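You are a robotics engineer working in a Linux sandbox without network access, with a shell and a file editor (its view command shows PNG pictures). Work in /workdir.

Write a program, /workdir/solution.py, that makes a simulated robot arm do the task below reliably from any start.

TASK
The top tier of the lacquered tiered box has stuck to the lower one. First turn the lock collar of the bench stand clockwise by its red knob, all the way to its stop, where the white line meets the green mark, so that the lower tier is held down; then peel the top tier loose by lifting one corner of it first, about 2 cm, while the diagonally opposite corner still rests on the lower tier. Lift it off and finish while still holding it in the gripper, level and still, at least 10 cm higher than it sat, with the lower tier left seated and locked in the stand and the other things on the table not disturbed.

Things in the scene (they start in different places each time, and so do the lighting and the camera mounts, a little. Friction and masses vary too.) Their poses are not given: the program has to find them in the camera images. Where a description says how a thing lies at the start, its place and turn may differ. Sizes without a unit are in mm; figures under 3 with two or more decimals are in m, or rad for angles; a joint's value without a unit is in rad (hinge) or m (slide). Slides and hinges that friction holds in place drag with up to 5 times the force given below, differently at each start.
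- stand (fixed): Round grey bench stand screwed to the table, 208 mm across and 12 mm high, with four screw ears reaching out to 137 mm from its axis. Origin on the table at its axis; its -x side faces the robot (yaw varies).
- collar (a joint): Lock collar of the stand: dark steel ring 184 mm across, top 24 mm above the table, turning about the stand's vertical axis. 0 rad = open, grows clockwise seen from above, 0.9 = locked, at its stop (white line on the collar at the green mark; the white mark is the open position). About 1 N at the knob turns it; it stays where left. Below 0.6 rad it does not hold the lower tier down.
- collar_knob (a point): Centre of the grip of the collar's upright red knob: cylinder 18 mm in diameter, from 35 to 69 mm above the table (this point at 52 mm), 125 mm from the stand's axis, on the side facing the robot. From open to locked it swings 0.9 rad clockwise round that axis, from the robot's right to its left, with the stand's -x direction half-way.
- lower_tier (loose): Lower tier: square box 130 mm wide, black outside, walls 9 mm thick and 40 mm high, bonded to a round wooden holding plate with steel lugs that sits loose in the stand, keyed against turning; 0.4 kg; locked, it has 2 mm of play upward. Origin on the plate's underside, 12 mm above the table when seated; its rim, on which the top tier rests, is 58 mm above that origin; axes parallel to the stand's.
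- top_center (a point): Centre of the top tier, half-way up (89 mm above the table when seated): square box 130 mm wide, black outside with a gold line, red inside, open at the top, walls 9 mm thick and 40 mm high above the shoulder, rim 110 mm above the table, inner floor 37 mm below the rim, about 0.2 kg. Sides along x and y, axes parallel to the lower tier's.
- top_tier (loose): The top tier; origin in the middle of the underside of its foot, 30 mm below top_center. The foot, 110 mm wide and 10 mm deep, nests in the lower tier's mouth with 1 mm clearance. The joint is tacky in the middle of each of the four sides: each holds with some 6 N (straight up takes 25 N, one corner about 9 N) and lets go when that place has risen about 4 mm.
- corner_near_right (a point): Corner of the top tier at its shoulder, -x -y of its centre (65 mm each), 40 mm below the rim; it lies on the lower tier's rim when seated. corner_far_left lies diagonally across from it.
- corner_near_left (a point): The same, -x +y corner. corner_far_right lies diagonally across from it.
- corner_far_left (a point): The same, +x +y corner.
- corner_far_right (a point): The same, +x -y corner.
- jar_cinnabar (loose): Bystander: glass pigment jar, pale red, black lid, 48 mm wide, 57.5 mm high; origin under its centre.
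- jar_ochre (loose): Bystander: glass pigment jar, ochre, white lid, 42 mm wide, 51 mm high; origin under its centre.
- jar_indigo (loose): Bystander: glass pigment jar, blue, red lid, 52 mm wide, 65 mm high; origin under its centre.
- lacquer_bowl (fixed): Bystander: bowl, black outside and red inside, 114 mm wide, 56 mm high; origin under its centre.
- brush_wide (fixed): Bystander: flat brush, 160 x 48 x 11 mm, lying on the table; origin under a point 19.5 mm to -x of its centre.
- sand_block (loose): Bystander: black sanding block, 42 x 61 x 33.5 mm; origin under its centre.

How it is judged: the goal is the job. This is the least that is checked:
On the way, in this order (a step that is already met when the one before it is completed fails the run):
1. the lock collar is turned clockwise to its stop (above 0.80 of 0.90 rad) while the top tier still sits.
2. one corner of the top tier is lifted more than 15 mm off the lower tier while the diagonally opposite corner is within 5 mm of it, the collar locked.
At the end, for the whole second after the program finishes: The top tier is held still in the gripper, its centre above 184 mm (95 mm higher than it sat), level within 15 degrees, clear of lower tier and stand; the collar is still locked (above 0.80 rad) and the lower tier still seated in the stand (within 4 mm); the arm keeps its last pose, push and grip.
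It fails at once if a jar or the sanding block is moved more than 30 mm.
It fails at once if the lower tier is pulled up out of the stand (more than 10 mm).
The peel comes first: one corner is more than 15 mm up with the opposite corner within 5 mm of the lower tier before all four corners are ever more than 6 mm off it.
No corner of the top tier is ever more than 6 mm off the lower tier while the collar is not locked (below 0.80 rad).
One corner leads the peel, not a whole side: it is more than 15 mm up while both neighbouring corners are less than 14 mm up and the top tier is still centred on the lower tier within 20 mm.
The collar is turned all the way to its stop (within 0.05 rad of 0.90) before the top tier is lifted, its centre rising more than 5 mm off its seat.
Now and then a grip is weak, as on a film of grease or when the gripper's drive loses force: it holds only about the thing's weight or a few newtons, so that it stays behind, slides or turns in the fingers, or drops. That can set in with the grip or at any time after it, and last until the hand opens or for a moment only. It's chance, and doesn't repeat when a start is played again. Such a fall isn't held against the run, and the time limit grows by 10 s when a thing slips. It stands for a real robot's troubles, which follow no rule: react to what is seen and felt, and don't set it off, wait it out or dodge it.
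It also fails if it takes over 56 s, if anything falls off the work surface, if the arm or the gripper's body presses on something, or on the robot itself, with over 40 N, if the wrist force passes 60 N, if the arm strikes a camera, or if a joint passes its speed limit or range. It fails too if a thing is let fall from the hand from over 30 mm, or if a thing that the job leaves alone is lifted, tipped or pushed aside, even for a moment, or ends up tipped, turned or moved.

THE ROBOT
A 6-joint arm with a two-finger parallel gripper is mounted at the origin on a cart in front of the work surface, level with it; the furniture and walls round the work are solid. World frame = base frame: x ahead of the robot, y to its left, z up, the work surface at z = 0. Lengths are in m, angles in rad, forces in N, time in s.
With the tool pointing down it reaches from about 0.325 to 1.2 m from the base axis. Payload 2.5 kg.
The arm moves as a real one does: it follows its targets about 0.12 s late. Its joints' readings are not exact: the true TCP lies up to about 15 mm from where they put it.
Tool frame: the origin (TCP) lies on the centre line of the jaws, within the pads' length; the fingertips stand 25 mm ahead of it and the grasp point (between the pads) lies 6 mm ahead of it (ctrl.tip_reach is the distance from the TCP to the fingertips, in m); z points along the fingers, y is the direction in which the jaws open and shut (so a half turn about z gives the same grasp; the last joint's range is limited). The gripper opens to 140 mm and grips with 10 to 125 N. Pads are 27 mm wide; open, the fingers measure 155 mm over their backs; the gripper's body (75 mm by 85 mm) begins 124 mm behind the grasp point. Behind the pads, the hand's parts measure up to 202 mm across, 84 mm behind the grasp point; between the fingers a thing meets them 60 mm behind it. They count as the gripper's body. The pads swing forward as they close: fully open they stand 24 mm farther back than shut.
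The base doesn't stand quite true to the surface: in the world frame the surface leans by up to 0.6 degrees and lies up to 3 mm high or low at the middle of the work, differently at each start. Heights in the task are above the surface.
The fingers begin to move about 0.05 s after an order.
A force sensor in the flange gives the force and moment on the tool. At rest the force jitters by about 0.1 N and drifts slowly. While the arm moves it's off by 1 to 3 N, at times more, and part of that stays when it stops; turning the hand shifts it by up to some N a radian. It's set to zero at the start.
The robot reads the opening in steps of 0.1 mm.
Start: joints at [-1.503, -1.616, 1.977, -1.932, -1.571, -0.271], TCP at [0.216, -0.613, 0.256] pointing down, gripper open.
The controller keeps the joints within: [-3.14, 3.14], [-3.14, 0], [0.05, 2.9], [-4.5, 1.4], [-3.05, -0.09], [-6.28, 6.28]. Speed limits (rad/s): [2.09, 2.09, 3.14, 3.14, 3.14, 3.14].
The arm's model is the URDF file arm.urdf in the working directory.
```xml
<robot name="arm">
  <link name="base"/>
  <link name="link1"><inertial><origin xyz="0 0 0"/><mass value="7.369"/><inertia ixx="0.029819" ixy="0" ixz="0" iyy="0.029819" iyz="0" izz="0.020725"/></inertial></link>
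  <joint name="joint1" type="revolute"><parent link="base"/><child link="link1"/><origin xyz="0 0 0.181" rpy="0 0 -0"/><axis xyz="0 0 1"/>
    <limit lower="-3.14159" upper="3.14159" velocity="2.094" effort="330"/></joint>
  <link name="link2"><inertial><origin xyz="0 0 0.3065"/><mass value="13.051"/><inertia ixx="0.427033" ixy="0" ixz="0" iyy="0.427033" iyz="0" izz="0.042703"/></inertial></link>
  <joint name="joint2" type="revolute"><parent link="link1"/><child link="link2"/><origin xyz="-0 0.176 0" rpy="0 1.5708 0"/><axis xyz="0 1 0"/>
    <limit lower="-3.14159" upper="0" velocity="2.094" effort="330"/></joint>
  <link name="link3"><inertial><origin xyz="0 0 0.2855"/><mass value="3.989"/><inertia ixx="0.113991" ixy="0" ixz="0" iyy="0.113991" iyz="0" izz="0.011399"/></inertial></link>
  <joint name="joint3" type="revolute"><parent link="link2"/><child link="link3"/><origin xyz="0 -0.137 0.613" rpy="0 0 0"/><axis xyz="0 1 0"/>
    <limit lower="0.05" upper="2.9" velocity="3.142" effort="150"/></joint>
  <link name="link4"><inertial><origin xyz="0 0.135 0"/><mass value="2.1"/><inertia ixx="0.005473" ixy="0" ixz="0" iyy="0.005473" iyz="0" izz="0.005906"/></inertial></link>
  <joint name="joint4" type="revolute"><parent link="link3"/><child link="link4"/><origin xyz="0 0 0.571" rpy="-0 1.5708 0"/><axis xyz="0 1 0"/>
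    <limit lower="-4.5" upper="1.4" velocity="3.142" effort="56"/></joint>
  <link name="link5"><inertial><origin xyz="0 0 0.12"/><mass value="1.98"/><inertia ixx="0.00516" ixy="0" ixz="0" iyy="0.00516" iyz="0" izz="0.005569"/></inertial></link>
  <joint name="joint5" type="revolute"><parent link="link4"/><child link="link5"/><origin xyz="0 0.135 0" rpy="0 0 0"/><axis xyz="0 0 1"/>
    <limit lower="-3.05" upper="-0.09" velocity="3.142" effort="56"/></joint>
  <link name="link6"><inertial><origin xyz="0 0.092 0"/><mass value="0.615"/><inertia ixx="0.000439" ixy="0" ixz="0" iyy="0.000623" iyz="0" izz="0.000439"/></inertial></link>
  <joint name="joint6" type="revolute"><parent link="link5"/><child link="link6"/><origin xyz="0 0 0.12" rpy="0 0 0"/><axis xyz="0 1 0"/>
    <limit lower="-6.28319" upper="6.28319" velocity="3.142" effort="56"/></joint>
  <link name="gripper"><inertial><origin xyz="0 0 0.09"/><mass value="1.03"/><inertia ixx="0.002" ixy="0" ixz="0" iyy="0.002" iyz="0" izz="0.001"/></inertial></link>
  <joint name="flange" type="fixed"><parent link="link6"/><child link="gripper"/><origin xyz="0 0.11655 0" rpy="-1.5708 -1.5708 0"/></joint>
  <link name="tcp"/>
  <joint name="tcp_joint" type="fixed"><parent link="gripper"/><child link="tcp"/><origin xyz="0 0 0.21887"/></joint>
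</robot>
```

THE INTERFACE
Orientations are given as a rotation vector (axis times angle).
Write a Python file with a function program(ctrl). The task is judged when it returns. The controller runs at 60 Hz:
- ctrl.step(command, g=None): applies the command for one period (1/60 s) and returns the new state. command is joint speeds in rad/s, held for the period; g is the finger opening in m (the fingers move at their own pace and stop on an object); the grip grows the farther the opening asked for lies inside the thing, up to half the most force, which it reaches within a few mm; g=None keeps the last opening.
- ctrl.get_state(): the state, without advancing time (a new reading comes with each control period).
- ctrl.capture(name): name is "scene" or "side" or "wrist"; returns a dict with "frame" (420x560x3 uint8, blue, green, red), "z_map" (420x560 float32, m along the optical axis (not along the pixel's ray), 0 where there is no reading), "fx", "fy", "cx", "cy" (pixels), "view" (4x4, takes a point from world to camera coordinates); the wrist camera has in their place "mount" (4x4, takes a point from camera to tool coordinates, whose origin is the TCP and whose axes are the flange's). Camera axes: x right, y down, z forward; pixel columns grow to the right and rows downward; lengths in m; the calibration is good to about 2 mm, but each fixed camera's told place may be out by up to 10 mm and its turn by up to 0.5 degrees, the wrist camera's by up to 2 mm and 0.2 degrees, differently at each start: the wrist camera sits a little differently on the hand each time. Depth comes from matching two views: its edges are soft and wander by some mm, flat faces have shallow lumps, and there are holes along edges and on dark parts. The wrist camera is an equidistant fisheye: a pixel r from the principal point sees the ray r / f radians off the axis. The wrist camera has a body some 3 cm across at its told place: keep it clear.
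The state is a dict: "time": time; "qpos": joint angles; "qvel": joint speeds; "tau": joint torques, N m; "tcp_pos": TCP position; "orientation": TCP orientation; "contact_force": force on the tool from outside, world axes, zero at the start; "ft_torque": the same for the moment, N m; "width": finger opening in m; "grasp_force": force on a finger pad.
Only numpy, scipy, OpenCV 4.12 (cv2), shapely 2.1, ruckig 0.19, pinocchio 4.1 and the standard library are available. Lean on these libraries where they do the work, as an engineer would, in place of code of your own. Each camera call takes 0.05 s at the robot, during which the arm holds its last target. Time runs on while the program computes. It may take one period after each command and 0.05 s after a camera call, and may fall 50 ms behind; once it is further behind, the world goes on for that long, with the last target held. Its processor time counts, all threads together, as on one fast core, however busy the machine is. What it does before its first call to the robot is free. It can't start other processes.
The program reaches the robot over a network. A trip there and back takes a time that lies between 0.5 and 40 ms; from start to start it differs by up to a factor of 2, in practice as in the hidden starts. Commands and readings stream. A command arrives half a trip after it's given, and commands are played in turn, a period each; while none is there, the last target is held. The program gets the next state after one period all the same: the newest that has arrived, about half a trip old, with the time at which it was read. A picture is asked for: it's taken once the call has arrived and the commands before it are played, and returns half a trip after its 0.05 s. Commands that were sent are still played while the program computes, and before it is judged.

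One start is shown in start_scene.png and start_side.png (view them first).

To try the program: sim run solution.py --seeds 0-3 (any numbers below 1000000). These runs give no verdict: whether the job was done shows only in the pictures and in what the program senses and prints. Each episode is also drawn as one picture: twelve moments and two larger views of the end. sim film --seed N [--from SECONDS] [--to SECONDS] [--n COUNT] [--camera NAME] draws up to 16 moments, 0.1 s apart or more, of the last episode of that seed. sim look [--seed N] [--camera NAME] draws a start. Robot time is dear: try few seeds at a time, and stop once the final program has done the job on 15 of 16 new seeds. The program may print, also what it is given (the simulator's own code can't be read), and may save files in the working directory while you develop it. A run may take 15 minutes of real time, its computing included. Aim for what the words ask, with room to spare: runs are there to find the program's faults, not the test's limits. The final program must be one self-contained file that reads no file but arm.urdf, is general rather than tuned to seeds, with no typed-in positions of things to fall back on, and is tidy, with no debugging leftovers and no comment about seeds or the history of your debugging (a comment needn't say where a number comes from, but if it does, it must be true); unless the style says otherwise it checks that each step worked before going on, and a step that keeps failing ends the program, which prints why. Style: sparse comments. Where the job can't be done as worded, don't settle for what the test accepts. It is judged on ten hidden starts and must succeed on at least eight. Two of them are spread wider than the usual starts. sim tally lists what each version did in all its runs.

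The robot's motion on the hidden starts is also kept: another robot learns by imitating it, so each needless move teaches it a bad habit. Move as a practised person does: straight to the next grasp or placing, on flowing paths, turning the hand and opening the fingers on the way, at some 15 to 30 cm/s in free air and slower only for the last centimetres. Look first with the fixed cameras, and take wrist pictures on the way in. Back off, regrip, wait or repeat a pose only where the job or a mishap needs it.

View /workdir/start_scene.png

View /workdir/start_side.png

```bash
cd /workdir; ls -la; sim --help; sim run --help; sim film --help; sim look --help; nproc; python -V; python -c "import matplotlib"
```

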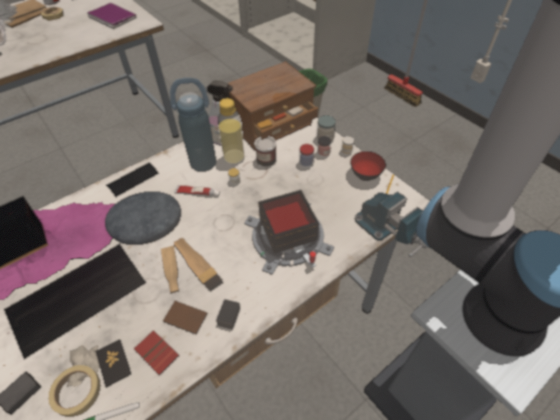

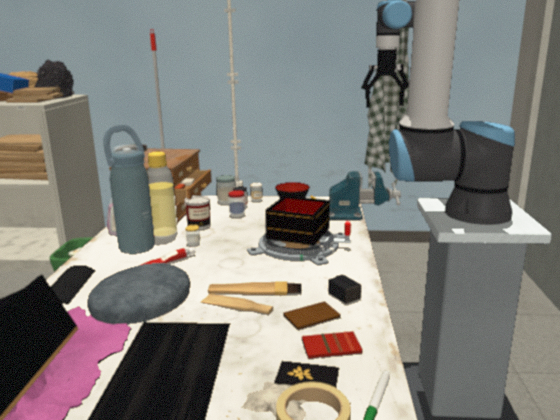

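```text
total 684
drwxr-xr-x  3 agent agent   4096 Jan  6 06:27 .
drwxr-xr-x 23 root  root    4096 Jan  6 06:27 ..
-rw-r--r--  1 agent agent   2862 Jan  1  1970 arm.urdf
drwxr-xr-x  2 agent agent   4096 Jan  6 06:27 pics
-rw-r--r--  1 agent agent 280133 Jan  1  1970 start_scene.png
-rw-r--r--  1 agent agent 400257 Jan  1  1970 start_side.png
usage: sim [-h] {run,look,film,tally} ...

positional arguments:
  {run,look,film,tally}

options:
  -h, --help            show this help message and exit
usage: sim run [-h] [--seeds SEEDS] [--film] program

positional arguments:
  program

options:
  -h, --help     show this help message and exit
  --seeds SEEDS
  --film
usage: sim film [-h] [--seed SEED] [--from START] [--to STOP] [--n N]
                [--camera CAMERA]

options:
  -h, --help       show this help message and exit
  --seed SEED
  --from START
  --to STOP
  --n N
  --camera CAMERA
usage: sim look [-h] [--seed SEED] [--camera CAMERA]

options:
  -h, --help       show this help message and exit
  --seed SEED
  --camera CAMERA
4
Python 3.13.15
Traceback (most recent call last):
  File "<string>", line 1, in <module>
    import matplotlib
ModuleNotFoundError: No module named 'matplotlib'
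```

```bash
cd /workdir; mkdir -p dev; cat > dev/grab.py <<'E'
import numpy as np, pickle, time, os
def program(ctrl):
    d={n:ctrl.capture(n) for n in ("scene","side","wrist")}
    d['state']=ctrl.get_state()
    i=len([f for f in os.listdir('/workdir/dev') if f.startswith('g_')])
    tag='%08x'%(int(abs(d['scene']['view'][0,3])*1e7))
    pickle.dump(d,open('/workdir/dev/g_%s.pkl'%tag,'wb'))
    print(tag,ctrl.tip_reach,[a for a in dir(ctrl) if a[0]!='_'])
    print(d['state'])
    for n in ("scene","side","wrist"):
        print(n,{k:np.round(v,3).tolist() for k,v in d[n].items() if k not in('frame','z_map')})
E
time sim run dev/grab.py --seeds 0-5; ls pics dev
```

```text
seed 0: ran (1.45 s)
  peaks (forces smoothed over 0.04 s; joint_speed as a share of its limit): {'wrist_N': 0.03, 'joint_speed': 0.0}
  printed:
    00506e12 0.025 ['IKError', 'capture', 'get_state', 'step', 'tip_reach']
    {'time': 0.15, 'qpos': array([-1.503012  , -1.61628879,  1.97739744, -1.93190623, -1.57078393,
           -0.27099769]), 'qvel': array([-7.76896892e-07,  2.59063625e-04,  5.30119085e-05, -3.78968565e-04,
            5.55063080e-04,  3.76448862e-04]), 'tau': array([-1.91792726e-01, -4.01483583e+01, -4.45552217e+01, -4.20581387e+00,
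            5.72043480e-03,  5.83490374e-02]), 'tcp_pos': array([ 0.21602518, -0.61307291,  0.25620902]), 'orientation': array([-2.56413703e+00,  1.81514809e+00, -1.63422658e-05]), 'contact_force': array([-0.02135187,  0.09141721, -0.09292093]), 'ft_torque': array([ 0.00224139,  0.00252645, -0.00067355]), 'grasp_force': 0.0, 'width': 0.140052}
    scene {'fx': 400.393, 'fy': 400.393, 'cx': 283.105, 'cy': 206.707, 'view': [[-0.658, -0.753, -0.023, 0.527], [-0.566, 0.514, -0.645, 0.244], [0.497, -0.411, -0.764, 0.986], [0.0, 0.0, 0.0, 1.0]]}
    side {'fx': 504.076, 'fy': 504.076, 'cx': 282.476, 'cy': 210.439, 'view': [[-0.996, -0.083, -0.011, 0.578], [-0.017, 0.323, -0.946, 0.011], [0.082, -0.943, -0.323, 1.528], [0.0, 0.0, 0.0, 1.0]]}
    wrist {'fx': 325.192, 'fy': 325.192, 'cx': 279.079, 'cy': 209.197, 'mount': [[0.0, -0.97, -0.242, 0.082], [1.0, 0.0, -0.001, 0.012], [0.001, -0.242, 0.97, -0.199], [0.0, 0.0, 0.0, 1.0]]}
seed 1: ran (1.46 s)
  peaks (forces smoothed over 0.04 s; joint_speed as a share of its limit): {'wrist_N': 0.03, 'joint_speed': 0.0}
  printed:
    00566ac1 0.025 ['IKError', 'capture', 'get_state', 'step', 'tip_reach']
    {'time': 0.1583, 'qpos': array([-1.50299869, -1.61630388,  1.97740533, -1.93190128, -1.57080671,
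           -0.27101393]), 'qvel': array([-5.07589115e-04, -6.22346169e-04, -6.64590902e-04,  8.54460641e-05,
           -1.24658429e-03,  3.16631869e-04]), 'tau': array([ 3.04114381e-01, -4.05736070e+01, -4.44971493e+01, -4.19968230e+00,
            2.37403781e-02, -2.80141295e-02]), 'tcp_pos': array([ 0.21602523, -0.61306354,  0.25621271]), 'orientation': array([ 2.56416187e+00, -1.81510882e+00, -9.16701294e-06]), 'contact_force': array([ 0.02027697,  0.14645386, -0.08228488]), 'ft_torque': array([-0.00752095,  0.00423887, -0.00472189]), 'grasp_force': 0.0, 'width': 0.140052}
    scene {'fx': 400.393, 'fy': 400.393, 'cx': 283.105, 'cy': 206.707, 'view': [[-0.615, -0.788, -0.001, 0.566], [-0.6, 0.468, -0.649, 0.281], [0.512, -0.399, -0.761, 0.97], [0.0, 0.0, 0.0, 1.0]]}
    side {'fx': 504.076, 'fy': 504.076, 'cx': 282.476, 'cy': 210.439, 'view': [[-0.998, -0.066, 0.002, 0.568], [-0.024, 0.334, -0.942, 0.006], [0.061, -0.94, -0.335, 1.55], [0.0, 0.0, 0.0, 1.0]]}
    wrist {'fx': 325.192, 'fy': 325.192, 'cx': 279.079, 'cy': 209.197, 'mount': [[0.0, -0.97, -0.242, 0.082], [1.0, 0.0, -0.001, 0.012], [0.001, -0.242, 0.97, -0.199], [0.0, 0.0, 0.0, 1.0]]}
seed 2: ran (1.46 s)
  peaks (forces smoothed over 0.04 s; joint_speed as a share of its limit): {'wrist_N': 0.03, 'joint_speed': 0.0}
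  printed:
    0050c2ba 0.025 ['IKError', 'capture', 'get_state', 'step', 'tip_reach']
    {'time': 0.1583, 'qpos': array([-1.5029904 , -1.61628054,  1.97738958, -1.93190528, -1.57081084,
           -0.27098943]), 'qvel': array([-5.07179827e-04, -9.11228238e-05,  1.54413732e-03, -9.12808889e-04,
           -5.95832141e-05,  4.60825641e-04]), 'tau': array([-3.36933023e-01, -4.00396390e+01, -4.45789068e+01, -4.22216609e+00,
           -2.01300326e-02,  5.28440571e-02]), 'tcp_pos': array([ 0.21602971, -0.61307337,  0.25620888]), 'orientation': array([ 2.56414730e+00, -1.81512971e+00, -1.77621408e-05]), 'contact_force': array([-0.16611361,  0.09498763,  0.06228279]), 'ft_torque': array([ 0.00237232, -0.00207537,  0.00086676]), 'grasp_force': 0.0, 'width': 0.140052}
    scene {'fx': 400.393, 'fy': 400.393, 'cx': 283.105, 'cy': 206.707, 'view': [[-0.626, -0.78, -0.009, 0.529], [-0.591, 0.482, -0.647, 0.263], [0.509, -0.399, -0.763, 0.982], [0.0, 0.0, 0.0, 1.0]]}
    side {'fx': 504.076, 'fy': 504.076, 'cx': 282.476, 'cy': 210.439, 'view': [[-0.996, -0.081, -0.028, 0.607], [-0.001, 0.339, -0.941, -0.006], [0.086, -0.937, -0.337, 1.531], [0.0, 0.0, 0.0, 1.0]]}
    wrist {'fx': 325.192, 'fy': 325.192, 'cx': 279.079, 'cy': 209.197, 'mount': [[0.0, -0.97, -0.242, 0.082], [1.0, 0.0, -0.001, 0.012], [0.001, -0.242, 0.97, -0.199], [0.0, 0.0, 0.0, 1.0]]}
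seed 3: ran (1.45 s)
  peaks (forces smoothed over 0.04 s; joint_speed as a share of its limit): {'wrist_N': 0.04, 'joint_speed': 0.0}
  printed:
    00528a6d 0.025 ['IKError', 'capture', 'get_state', 'step', 'tip_reach']
    {'time': 0.15, 'qpos': array([-1.50300818, -1.61630157,  1.97740053, -1.931907  , -1.57080851,
           -0.27099589]), 'qvel': array([ 0.0005661 , -0.00061007,  0.00032123, -0.00067192, -0.0010661 ,
            0.00027138]), 'tau': array([-4.48827504e-01, -4.03797862e+01, -4.44679199e+01, -4.24459171e+00,
            1.68830132e-03,  1.02993105e-02]), 'tcp_pos': array([ 0.21601913, -0.61307029,  0.25621509]), 'orientation': array([ 2.56413077e+00, -1.81513978e+00, -3.20830943e-06]), 'contact_force': array([ 0.02118964, -0.06216862, -0.10933977]), 'ft_torque': array([-0.00436311, -0.0011531 , -0.00199415]), 'grasp_force': 0.0, 'width': 0.140052}
    scene {'fx': 400.393, 'fy': 400.393, 'cx': 283.105, 'cy': 206.707, 'view': [[-0.602, -0.798, 0.008, 0.541], [-0.606, 0.451, -0.656, 0.284], [0.519, -0.4, -0.755, 0.977], [0.0, 0.0, 0.0, 1.0]]}
    side {'fx': 504.076, 'fy': 504.076, 'cx': 282.476, 'cy': 210.439, 'view': [[-0.994, -0.105, 0.015, 0.591], [-0.049, 0.33, -0.943, 0.018], [0.094, -0.938, -0.333, 1.526], [0.0, 0.0, 0.0, 1.0]]}
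    wrist {'fx': 325.192, 'fy': 325.192, 'cx': 279.079, 'cy': 209.197, 'mount': [[0.0, -0.97, -0.242, 0.082], [1.0, 0.0, -0.001, 0.012], [0.001, -0.242, 0.97, -0.199], [0.0, 0.0, 0.0, 1.0]]}
seed 4: ran (1.45 s)
  peaks (forces smoothed over 0.04 s; joint_speed as a share of its limit): {'wrist_N': 0.03, 'joint_speed': 0.0}
  printed:
    005347d7 0.025 ['IKError', 'capture', 'get_state', 'step', 'tip_reach']
    {'time': 0.15, 'qpos': array([-1.50299573, -1.61631603,  1.97740441, -1.93190852, -1.57080752,
           -0.27099736]), 'qvel': array([ 6.90076069e-04, -7.09910805e-05, -6.51124006e-04,  8.60043128e-04,
           -9.02691024e-04, -6.22691128e-04]), 'tau': array([ 2.88627562e-01, -4.07018521e+01, -4.43988993e+01, -4.18508542e+00,
           -1.00112228e-02,  4.41171810e-02]), 'tcp_pos': array([ 0.21602691, -0.61306492,  0.25622178]), 'orientation': array([ 2.56413625e+00, -1.81511688e+00,  9.98899994e-06]), 'contact_force': array([ 0.09956911, -0.00923007,  0.14070463]), 'ft_torque': array([0.00268809, 0.0049298 , 0.00116689]), 'grasp_force': 0.0, 'width': 0.140052}
    scene {'fx': 400.393, 'fy': 400.393, 'cx': 283.105, 'cy': 206.707, 'view': [[-0.63, -0.777, 0.012, 0.546], [-0.599, 0.476, -0.644, 0.279], [0.494, -0.413, -0.765, 1.011], [0.0, 0.0, 0.0, 1.0]]}
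    side {'fx': 504.076, 'fy': 504.076, 'cx': 282.476, 'cy': 210.439, 'view': [[-0.994, -0.107, 0.034, 0.598], [-0.066, 0.318, -0.946, 0.053], [0.09, -0.942, -0.323, 1.535], [0.0, 0.0, 0.0, 1.0]]}
    wrist {'fx': 325.192, 'fy': 325.192, 'cx': 279.079, 'cy': 209.197, 'mount': [[0.0, -0.97, -0.242, 0.082], [1.0, 0.0, -0.001, 0.012], [0.001, -0.242, 0.97, -0.199], [0.0, 0.0, 0.0, 1.0]]}
seed 5: ran (1.45 s)
  peaks (forces smoothed over 0.04 s; joint_speed as a share of its limit): {'wrist_N': 0.06, 'joint_speed': 0.0}
  printed:
    00564d8e 0.025 ['IKError', 'capture', 'get_state', 'step', 'tip_reach']
    {'time': 0.15, 'qpos': array([-1.50300683, -1.61629716,  1.97739905, -1.93189796, -1.57079768,
           -0.27100138]), 'qvel': array([-0.00056008, -0.00093624, -0.00107715, -0.00018945, -0.00120866,
            0.00018618]), 'tau': array([-2.99992096e-01, -3.99515007e+01, -4.45888113e+01, -4.24802507e+00,
            1.06422800e-02,  1.56936140e-02]), 'tcp_pos': array([ 0.21602345, -0.61306785,  0.25621221]), 'orientation': array([ 2.56415013e+00, -1.81514032e+00, -1.89450399e-06]), 'contact_force': array([-0.14000766, -0.14979688,  0.14281907]), 'ft_torque': array([ 2.41020343e-03,  4.44127093e-06, -1.63572424e-03]), 'grasp_force': 0.0, 'width': 0.140052}
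    scene {'fx': 400.393, 'fy': 400.393, 'cx': 283.105, 'cy': 206.707, 'view': [[-0.62, -0.784, -0.012, 0.566], [-0.577, 0.467, -0.671, 0.291], [0.532, -0.409, -0.742, 0.969], [0.0, 0.0, 0.0, 1.0]]}
    side {'fx': 504.076, 'fy': 504.076, 'cx': 282.476, 'cy': 210.439, 'view': [[-0.998, -0.061, -0.022, 0.578], [-0.001, 0.344, -0.939, -0.018], [0.065, -0.937, -0.343, 1.532], [0.0, 0.0, 0.0, 1.0]]}
    wrist {'fx': 325.192, 'fy': 325.192, 'cx': 279.079, 'cy': 209.197, 'mount': [[0.0, -0.97, -0.242, 0.082], [1.0, 0.0, -0.001, 0.012], [0.001, -0.242, 0.97, -0.199], [0.0, 0.0, 0.0, 1.0]]}
6 run
dev:
g_00506e12.pkl
g_0050c2ba.pkl
g_00528a6d.pkl
g_005347d7.pkl
g_00564d8e.pkl
g_00566ac1.pkl
grab.py

pics:

real	0m19.153s
user	0m0.029s
sys	0m0.007s
```

```bash
cd /workdir; cat > dev/view.py <<'E'
import numpy as np,pickle,glob,cv2
def cloud(c):
    z=c['z_map'];v,u=np.mgrid[:420,:560]
    P=np.stack([(u-c['cx'])/c['fx']*z,(v-c['cy'])/c['fy']*z,z],-1)
    T=np.linalg.inv(c['view']);return P@T[:3,:3].T+T[:3,3],z>0
rows=[]
for f in sorted(glob.glob('dev/g_*.pkl')):
    d=pickle.load(open(f,'rb'));ims=[]
    for n in('scene','side'):
        W,ok=cloud(d[n]);p=W[ok];col=d[n]['frame'][ok]
        m=(p[:,2]>-.03)&(p[:,2]<.4);p=p[m];col=col[m];o=np.argsort(p[:,2]);p=p[o];col=col[o]
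        im=np.zeros((300,400,3),np.uint8);h=im.copy()
        r=((0.95-p[:,0])/.002).astype(int);cc=((0.4-p[:,1])/.002).astype(int)
        m=(r>=0)&(r<300)&(cc>=0)&(cc<400)
        im[r[m],cc[m]]=col[m];h[r[m],cc[m]]=cv2.applyColorMap(np.clip(p[m,2]/.15*255,0,255).astype(np.uint8)[:,None],cv2.COLORMAP_JET)[:,0]
        ims+=[im,h]
    rows.append(np.hstack(ims))
cv2.imwrite('dev/a.png',np.vstack(rows[:4]))
ims=[]
for f in sorted(glob.glob('dev/g_*.pkl')):
    d=pickle.load(open(f,'rb'));ims.append(d['scene']['frame'])
cv2.imwrite('dev/b.png',np.vstack([np.hstack(ims[:3]),np.hstack(ims[3:6])]))
E
python dev/view.py
```

View /workdir/dev/a.png

View /workdir/dev/b.png

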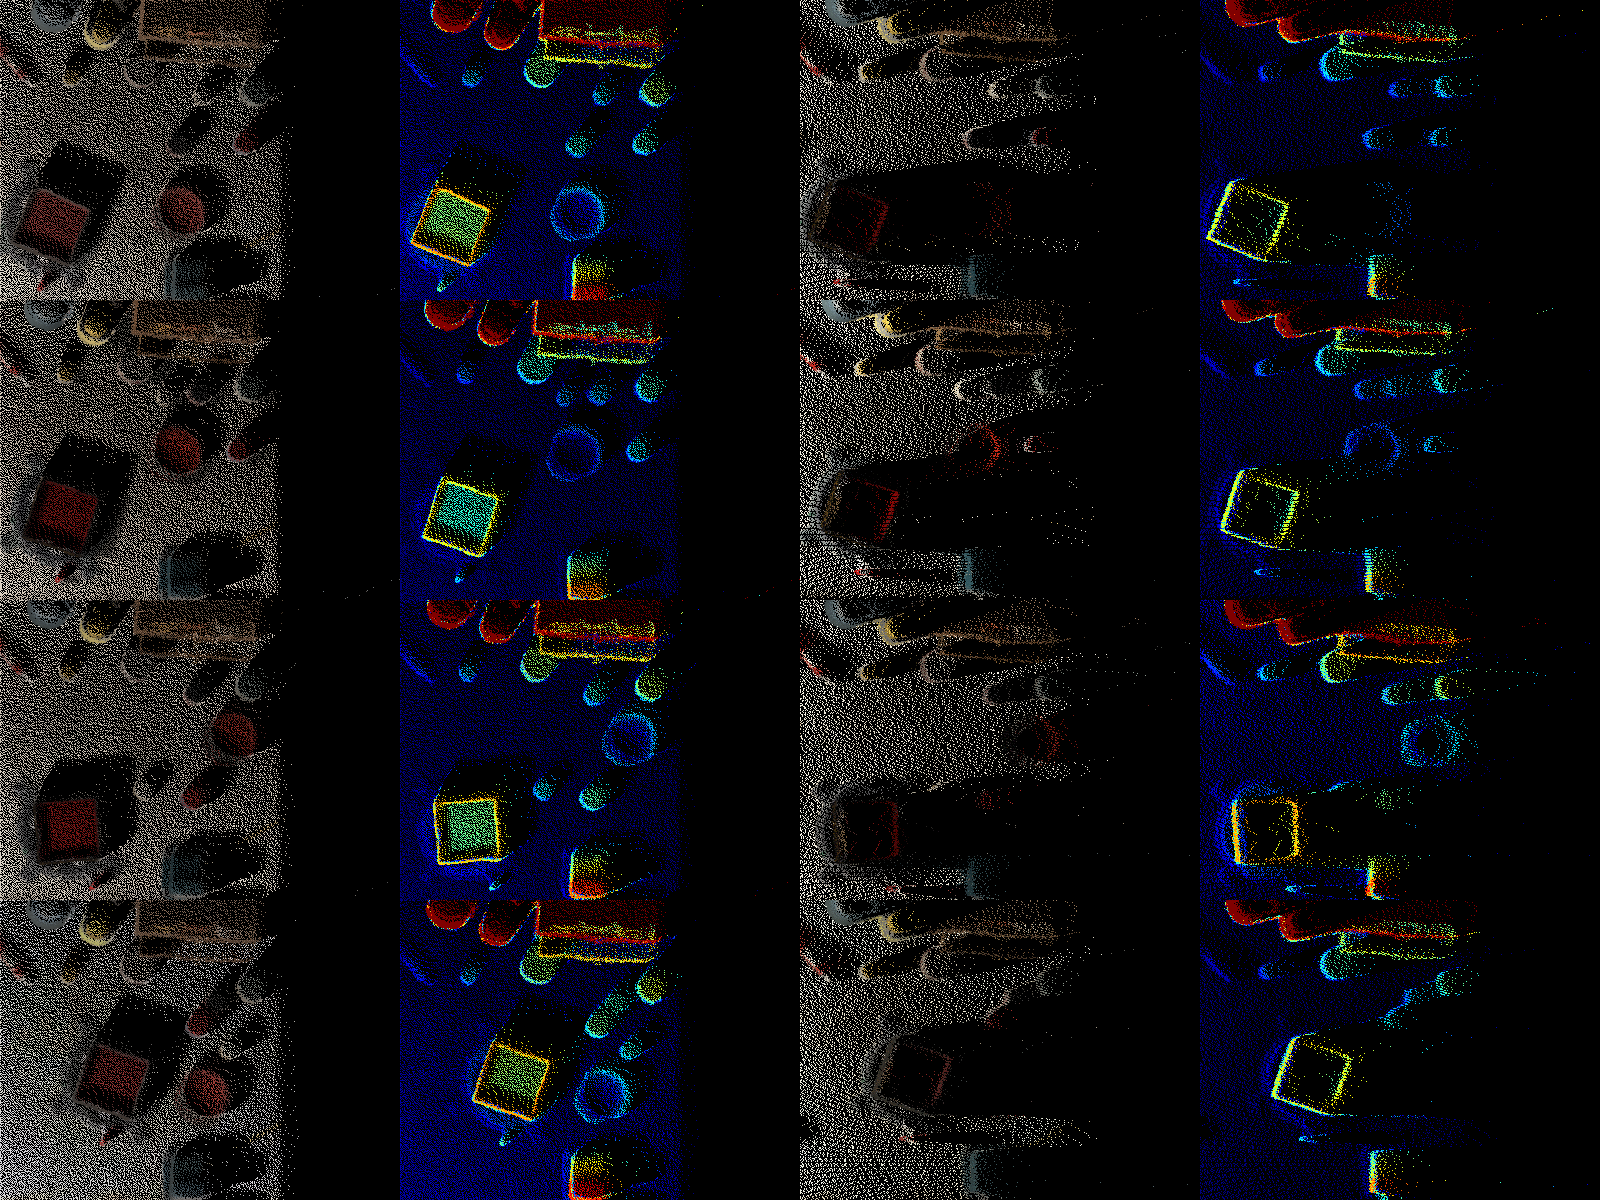

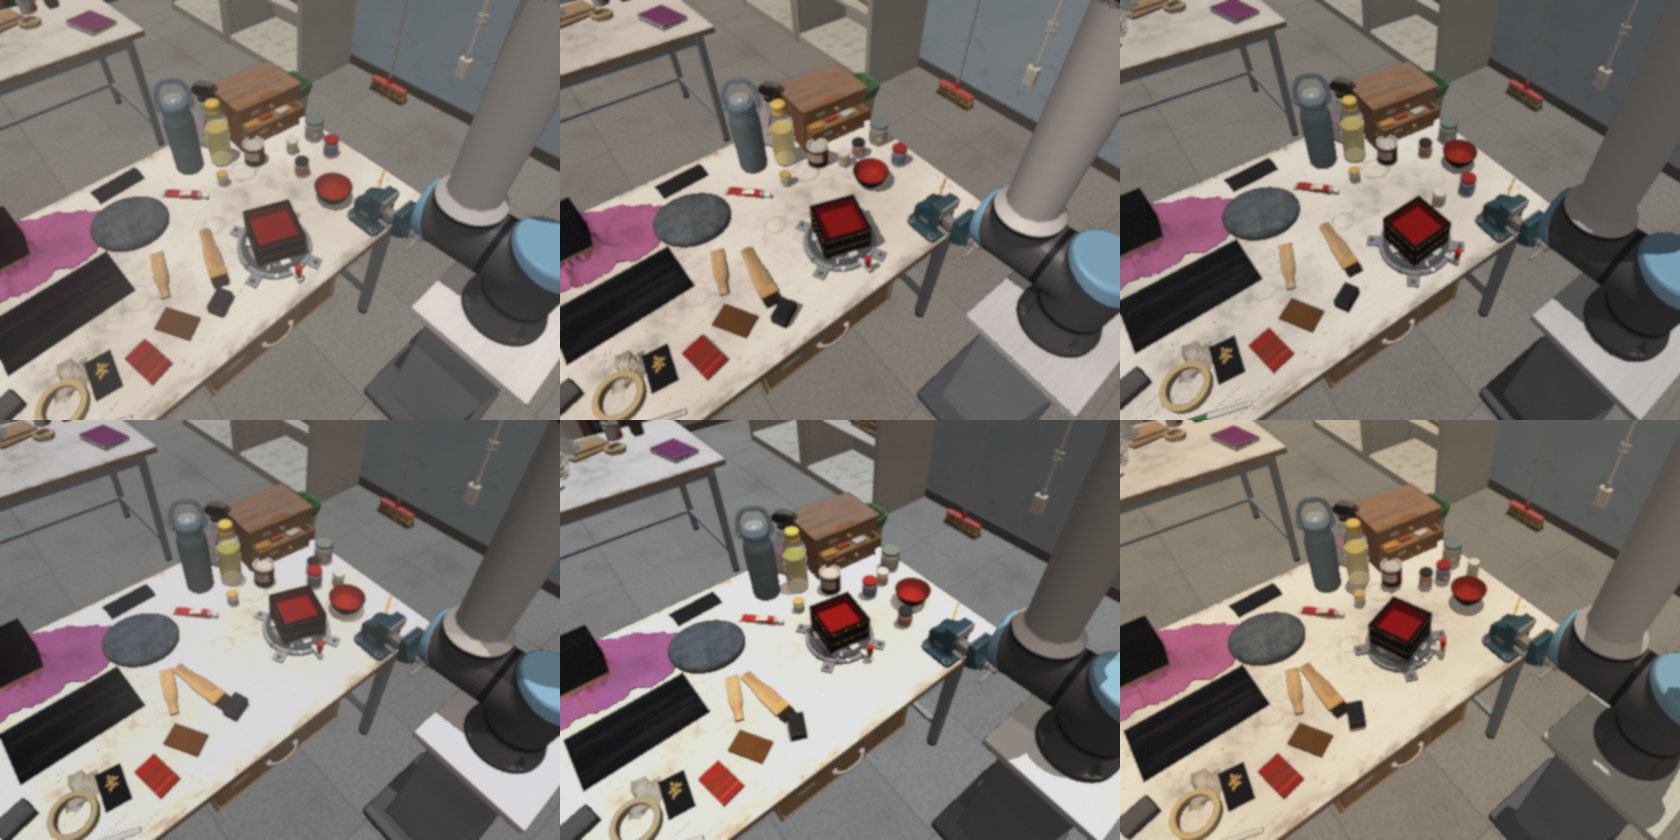

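```bash
cd /workdir; cat > dev/c1.py <<'E'
import numpy as np,pickle,glob,cv2,time
from scipy.optimize import least_squares
def cloud(c):
    z=c['z_map'];v,u=np.mgrid[:420,:560]
    P=np.stack([(u-c['cx'])/c['fx']*z,(v-c['cy'])/c['fy']*z,z],-1)
    T=np.linalg.inv(c['view']);return P@T[:3,:3].T+T[:3,3],z>0
def coarse(c):
    W,ok=cloud(c);f=c['frame'].astype(int)
    red=(f[...,2]>1.6*f[...,1])&(f[...,2]>1.6*f[...,0])&(f[...,2]>40)
    m=red&ok&(W[...,2]>.06)&(W[...,2]<.13)&(np.hypot(W[...,0],W[...,1])<1.0)&(W[...,0]>.25)
    n,l,st,_=cv2.connectedComponentsWithStats(m.astype(np.uint8))
    k=1+st[1:,4].argmax();c0=np.median(W[l==k],0)
    d=np.hypot(W[...,0]-c0[0],W[...,1]-c0[1])
    t=W[ok&(d>.15)&(d<.25)&(abs(W[...,2])<.02),2];tz=np.median(t)
    p=W[ok&(d<.12)&(W[...,2]>tz+.095)&(W[...,2]<tz+.125)][:,:2]
    r=cv2.minAreaRect(p.astype(np.float32));yaw=(np.radians(r[2])+np.pi/4)%(np.pi/2)-np.pi/4
    kn=W[red&ok&(d>.09)&(d<.17)&(W[...,2]>tz+.03)&(W[...,2]<tz+.08)&(W[...,0]<c0[0]-.05)]
    km=np.median(kn,0);v=km[:2]-r[0]
    vice=W[ok&(W[...,0]>.2)&(W[...,0]<.55)&(W[...,1]<-.12)&(W[...,1]>-.45)&(W[...,2]<.22)&(W[...,2]>.03)]
    print(np.sort(st[1:,4])[::-1][:3],np.round([*r[0],*r[1],yaw,tz],3),km.round(3),len(kn),np.round([np.hypot(*v),np.arctan2(-v[1],-v[0])-yaw],3),np.percentile(vice[:,2],99).round(3))
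    return np.array(r[0]),yaw
if __name__=='__main__':
  for f in sorted(glob.glob('dev/g_*.pkl')):
    d=pickle.load(open(f,'rb'));print(f)
    for n in('scene','side'):coarse(d[n])
E
python dev/c1.py
cat > dev/explore.py <<'E'
import numpy as np,pickle,sys,pinocchio as pin
from scipy.spatial.transform import Rotation as Rot
import cv2
E
sed -n '3,/return np.array/p' dev/c1.py >> dev/explore.py
cat >> dev/explore.py <<'E'
M=pin.buildModelFromUrdf('arm.urdf');D=M.createData();F=M.getFrameId('tcp')
def ik(q,p,R):
    q=q.copy()
    for _ in range(3):
        J=pin.computeFrameJacobian(M,D,q,F,pin.LOCAL_WORLD_ALIGNED);T=pin.updateFramePlacement(M,D,F)
        q+=np.linalg.solve(J,np.r_[p-T.translation,pin.log3(R@T.rotation.T)])
    return q
def down(y):return Rot.from_euler('z',y).as_matrix()@np.diag([1,-1,-1.])
def program(ctrl):
    c,yaw=coarse(ctrl.capture('scene'));s=ctrl.get_state();q=s['qpos'].copy()
    R=Rot.from_rotvec(s['orientation']).as_matrix();cur=np.r_[s['tcp_pos'],np.arctan2(R[1,0],R[0,0])]
    log=[];pics=[]
    def snap():
        a=ctrl.get_state();w=ctrl.capture('wrist');b=ctrl.get_state();pics.append((a,w,b,len(log)));print(a['time'],b['time'])
    def go(t,T,g,at=()):
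        nonlocal q,cur
        n=int(T*60);t=np.array(t)
        for i in range(1,n+1):
            u=i/n;x=cur+(t-cur)*(10*u**3-15*u**4+6*u**5);qn=ik(q,x[:3],down(x[3]))
            s=ctrl.step((qn-q)*60,g);q=qn;log.append((x,q,s))
            if i in at:snap()
        cur=t
    a=yaw+.45;k=c-.125*np.array([np.cos(a),np.sin(a)])
    go([*k,.24,a],3.5,.05,at=(150,));go(cur,.5,.05);snap()
    go([*k,.14,a],1,.05,at=(30,));go(cur,.5,.05);snap()
    go([*k,.2,a],.7,.0);go(cur,.7,.0);snap()
    go([*c,.17,yaw],1.2,.14,at=(40,));go(cur,.8,.14);snap()
    go([*c,.145,yaw],.5,.14);go(cur,.4,.14);snap();go(cur,.5,.13);snap()
    pickle.dump((log,pics,c,yaw),open('dev/e_%d.pkl'%(c[0]*1e4),'wb'))
E
sim run dev/explore.py --seeds 0-1; ls dev pics
```

```text
dev/g_00506e12.pkl
[1180   80   51] [ 0.504  0.293  0.131  0.141 -0.386  0.004] [0.375 0.321 0.064] 48 [0.131 0.174] 0.142
[596  31   7] [ 0.508  0.287  0.159  0.149 -0.242 -0.008] [0.386 0.324 0.042] 62 [ 0.127 -0.05 ] 0.195
dev/g_0050c2ba.pkl
[1402   68    1] [ 0.52   0.273  0.134  0.141 -0.343 -0.01 ] [0.391 0.285 0.046] 48 [0.129 0.252] 0.19
[572  33   6] [ 0.532  0.265  0.158  0.151 -0.16  -0.009] [0.407 0.282 0.039] 65 [0.127 0.021] 0.179
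dev/g_00528a6d.pkl
[1466  135   66] [ 0.493  0.261  0.139  0.137  0.08  -0.   ] [0.375 0.216 0.054] 45 [0.127 0.283] 0.169
[542  54  40] [0.486 0.252 0.132 0.156 0.092 0.007] [0.373 0.22  0.056] 58 [0.117 0.191] 0.132
dev/g_005347d7.pkl
[886 125  48] [ 0.591  0.171  0.135  0.139 -0.342  0.006] [0.476 0.184 0.057] 65 [0.116 0.232] 0.133
[385  34   5] [ 0.6    0.157  0.16   0.147 -0.342 -0.005] [0.475 0.191 0.045] 55 [0.13  0.078] 0.204
dev/g_00564d8e.pkl
[1184  111   62] [ 0.639  0.23   0.14   0.142 -0.152  0.002] [0.509 0.224 0.061] 39 [0.13 0.2 ] 0.147
[464  33  19] [ 0.634  0.215  0.158  0.138 -0.152 -0.004] [0.512 0.201 0.037] 79 [0.123 0.272] 0.211
dev/g_00566ac1.pkl
[1317   67   36] [ 0.602  0.257  0.137  0.144  0.338 -0.007] [0.493 0.194 0.051] 44 [0.125 0.187] 0.215
[530  48  45] [ 0.597  0.248  0.13   0.156  0.326 -0.   ] [0.487 0.19  0.053] 65 [0.124 0.159] 0.068
seed 0: ran (12.56 s, 0.45 s of it while the program computed)
  peaks (forces smoothed over 0.04 s; joint_speed as a share of its limit): {'wrist_N': 3.52, 'joint_speed': 0.72}
  printed:
    [1180   80   51] [ 0.504  0.293  0.131  0.141 -0.386  0.004] [0.375 0.321 0.064] 48 [0.131 0.174] 0.142
    2.925 2.975
    4.475 4.525
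    5.025 5.075
    6.075 6.1333
    7.5333 7.5833
    8.25 8.3
    9.6333 9.6833
    10.5833 10.6333
    11.1333 11.1833
seed 1: ran (12.69 s, 0.57 s of it while the program computed)
  peaks (forces smoothed over 0.04 s; joint_speed as a share of its limit): {'wrist_N': 3.25, 'joint_speed': 0.5}
  printed:
    [1317   67   36] [ 0.602  0.257  0.137  0.144  0.338 -0.007] [0.493 0.194 0.051] 44 [0.125 0.187] 0.215
    3.125 3.175
    4.675 4.7333
    5.2333 5.2833
    6.2833 6.3333
    7.7333 7.7833
    8.45 8.5083
    9.8417 9.8917
    10.7917 10.8417
    11.3417 11.3917
seed 0 drawn, picture: /workdir/pics/film_8_0.png
seed 1 drawn, picture: /workdir/pics/film_8_1.png
2 run
dev:
a.png
b.png
c1.py
e_5035.pkl
e_6017.pkl
explore.py
g_00506e12.pkl
g_0050c2ba.pkl
g_00528a6d.pkl
g_005347d7.pkl
g_00564d8e.pkl
g_00566ac1.pkl
grab.py
view.py

pics:
film_8_0.png
film_8_1.png
```

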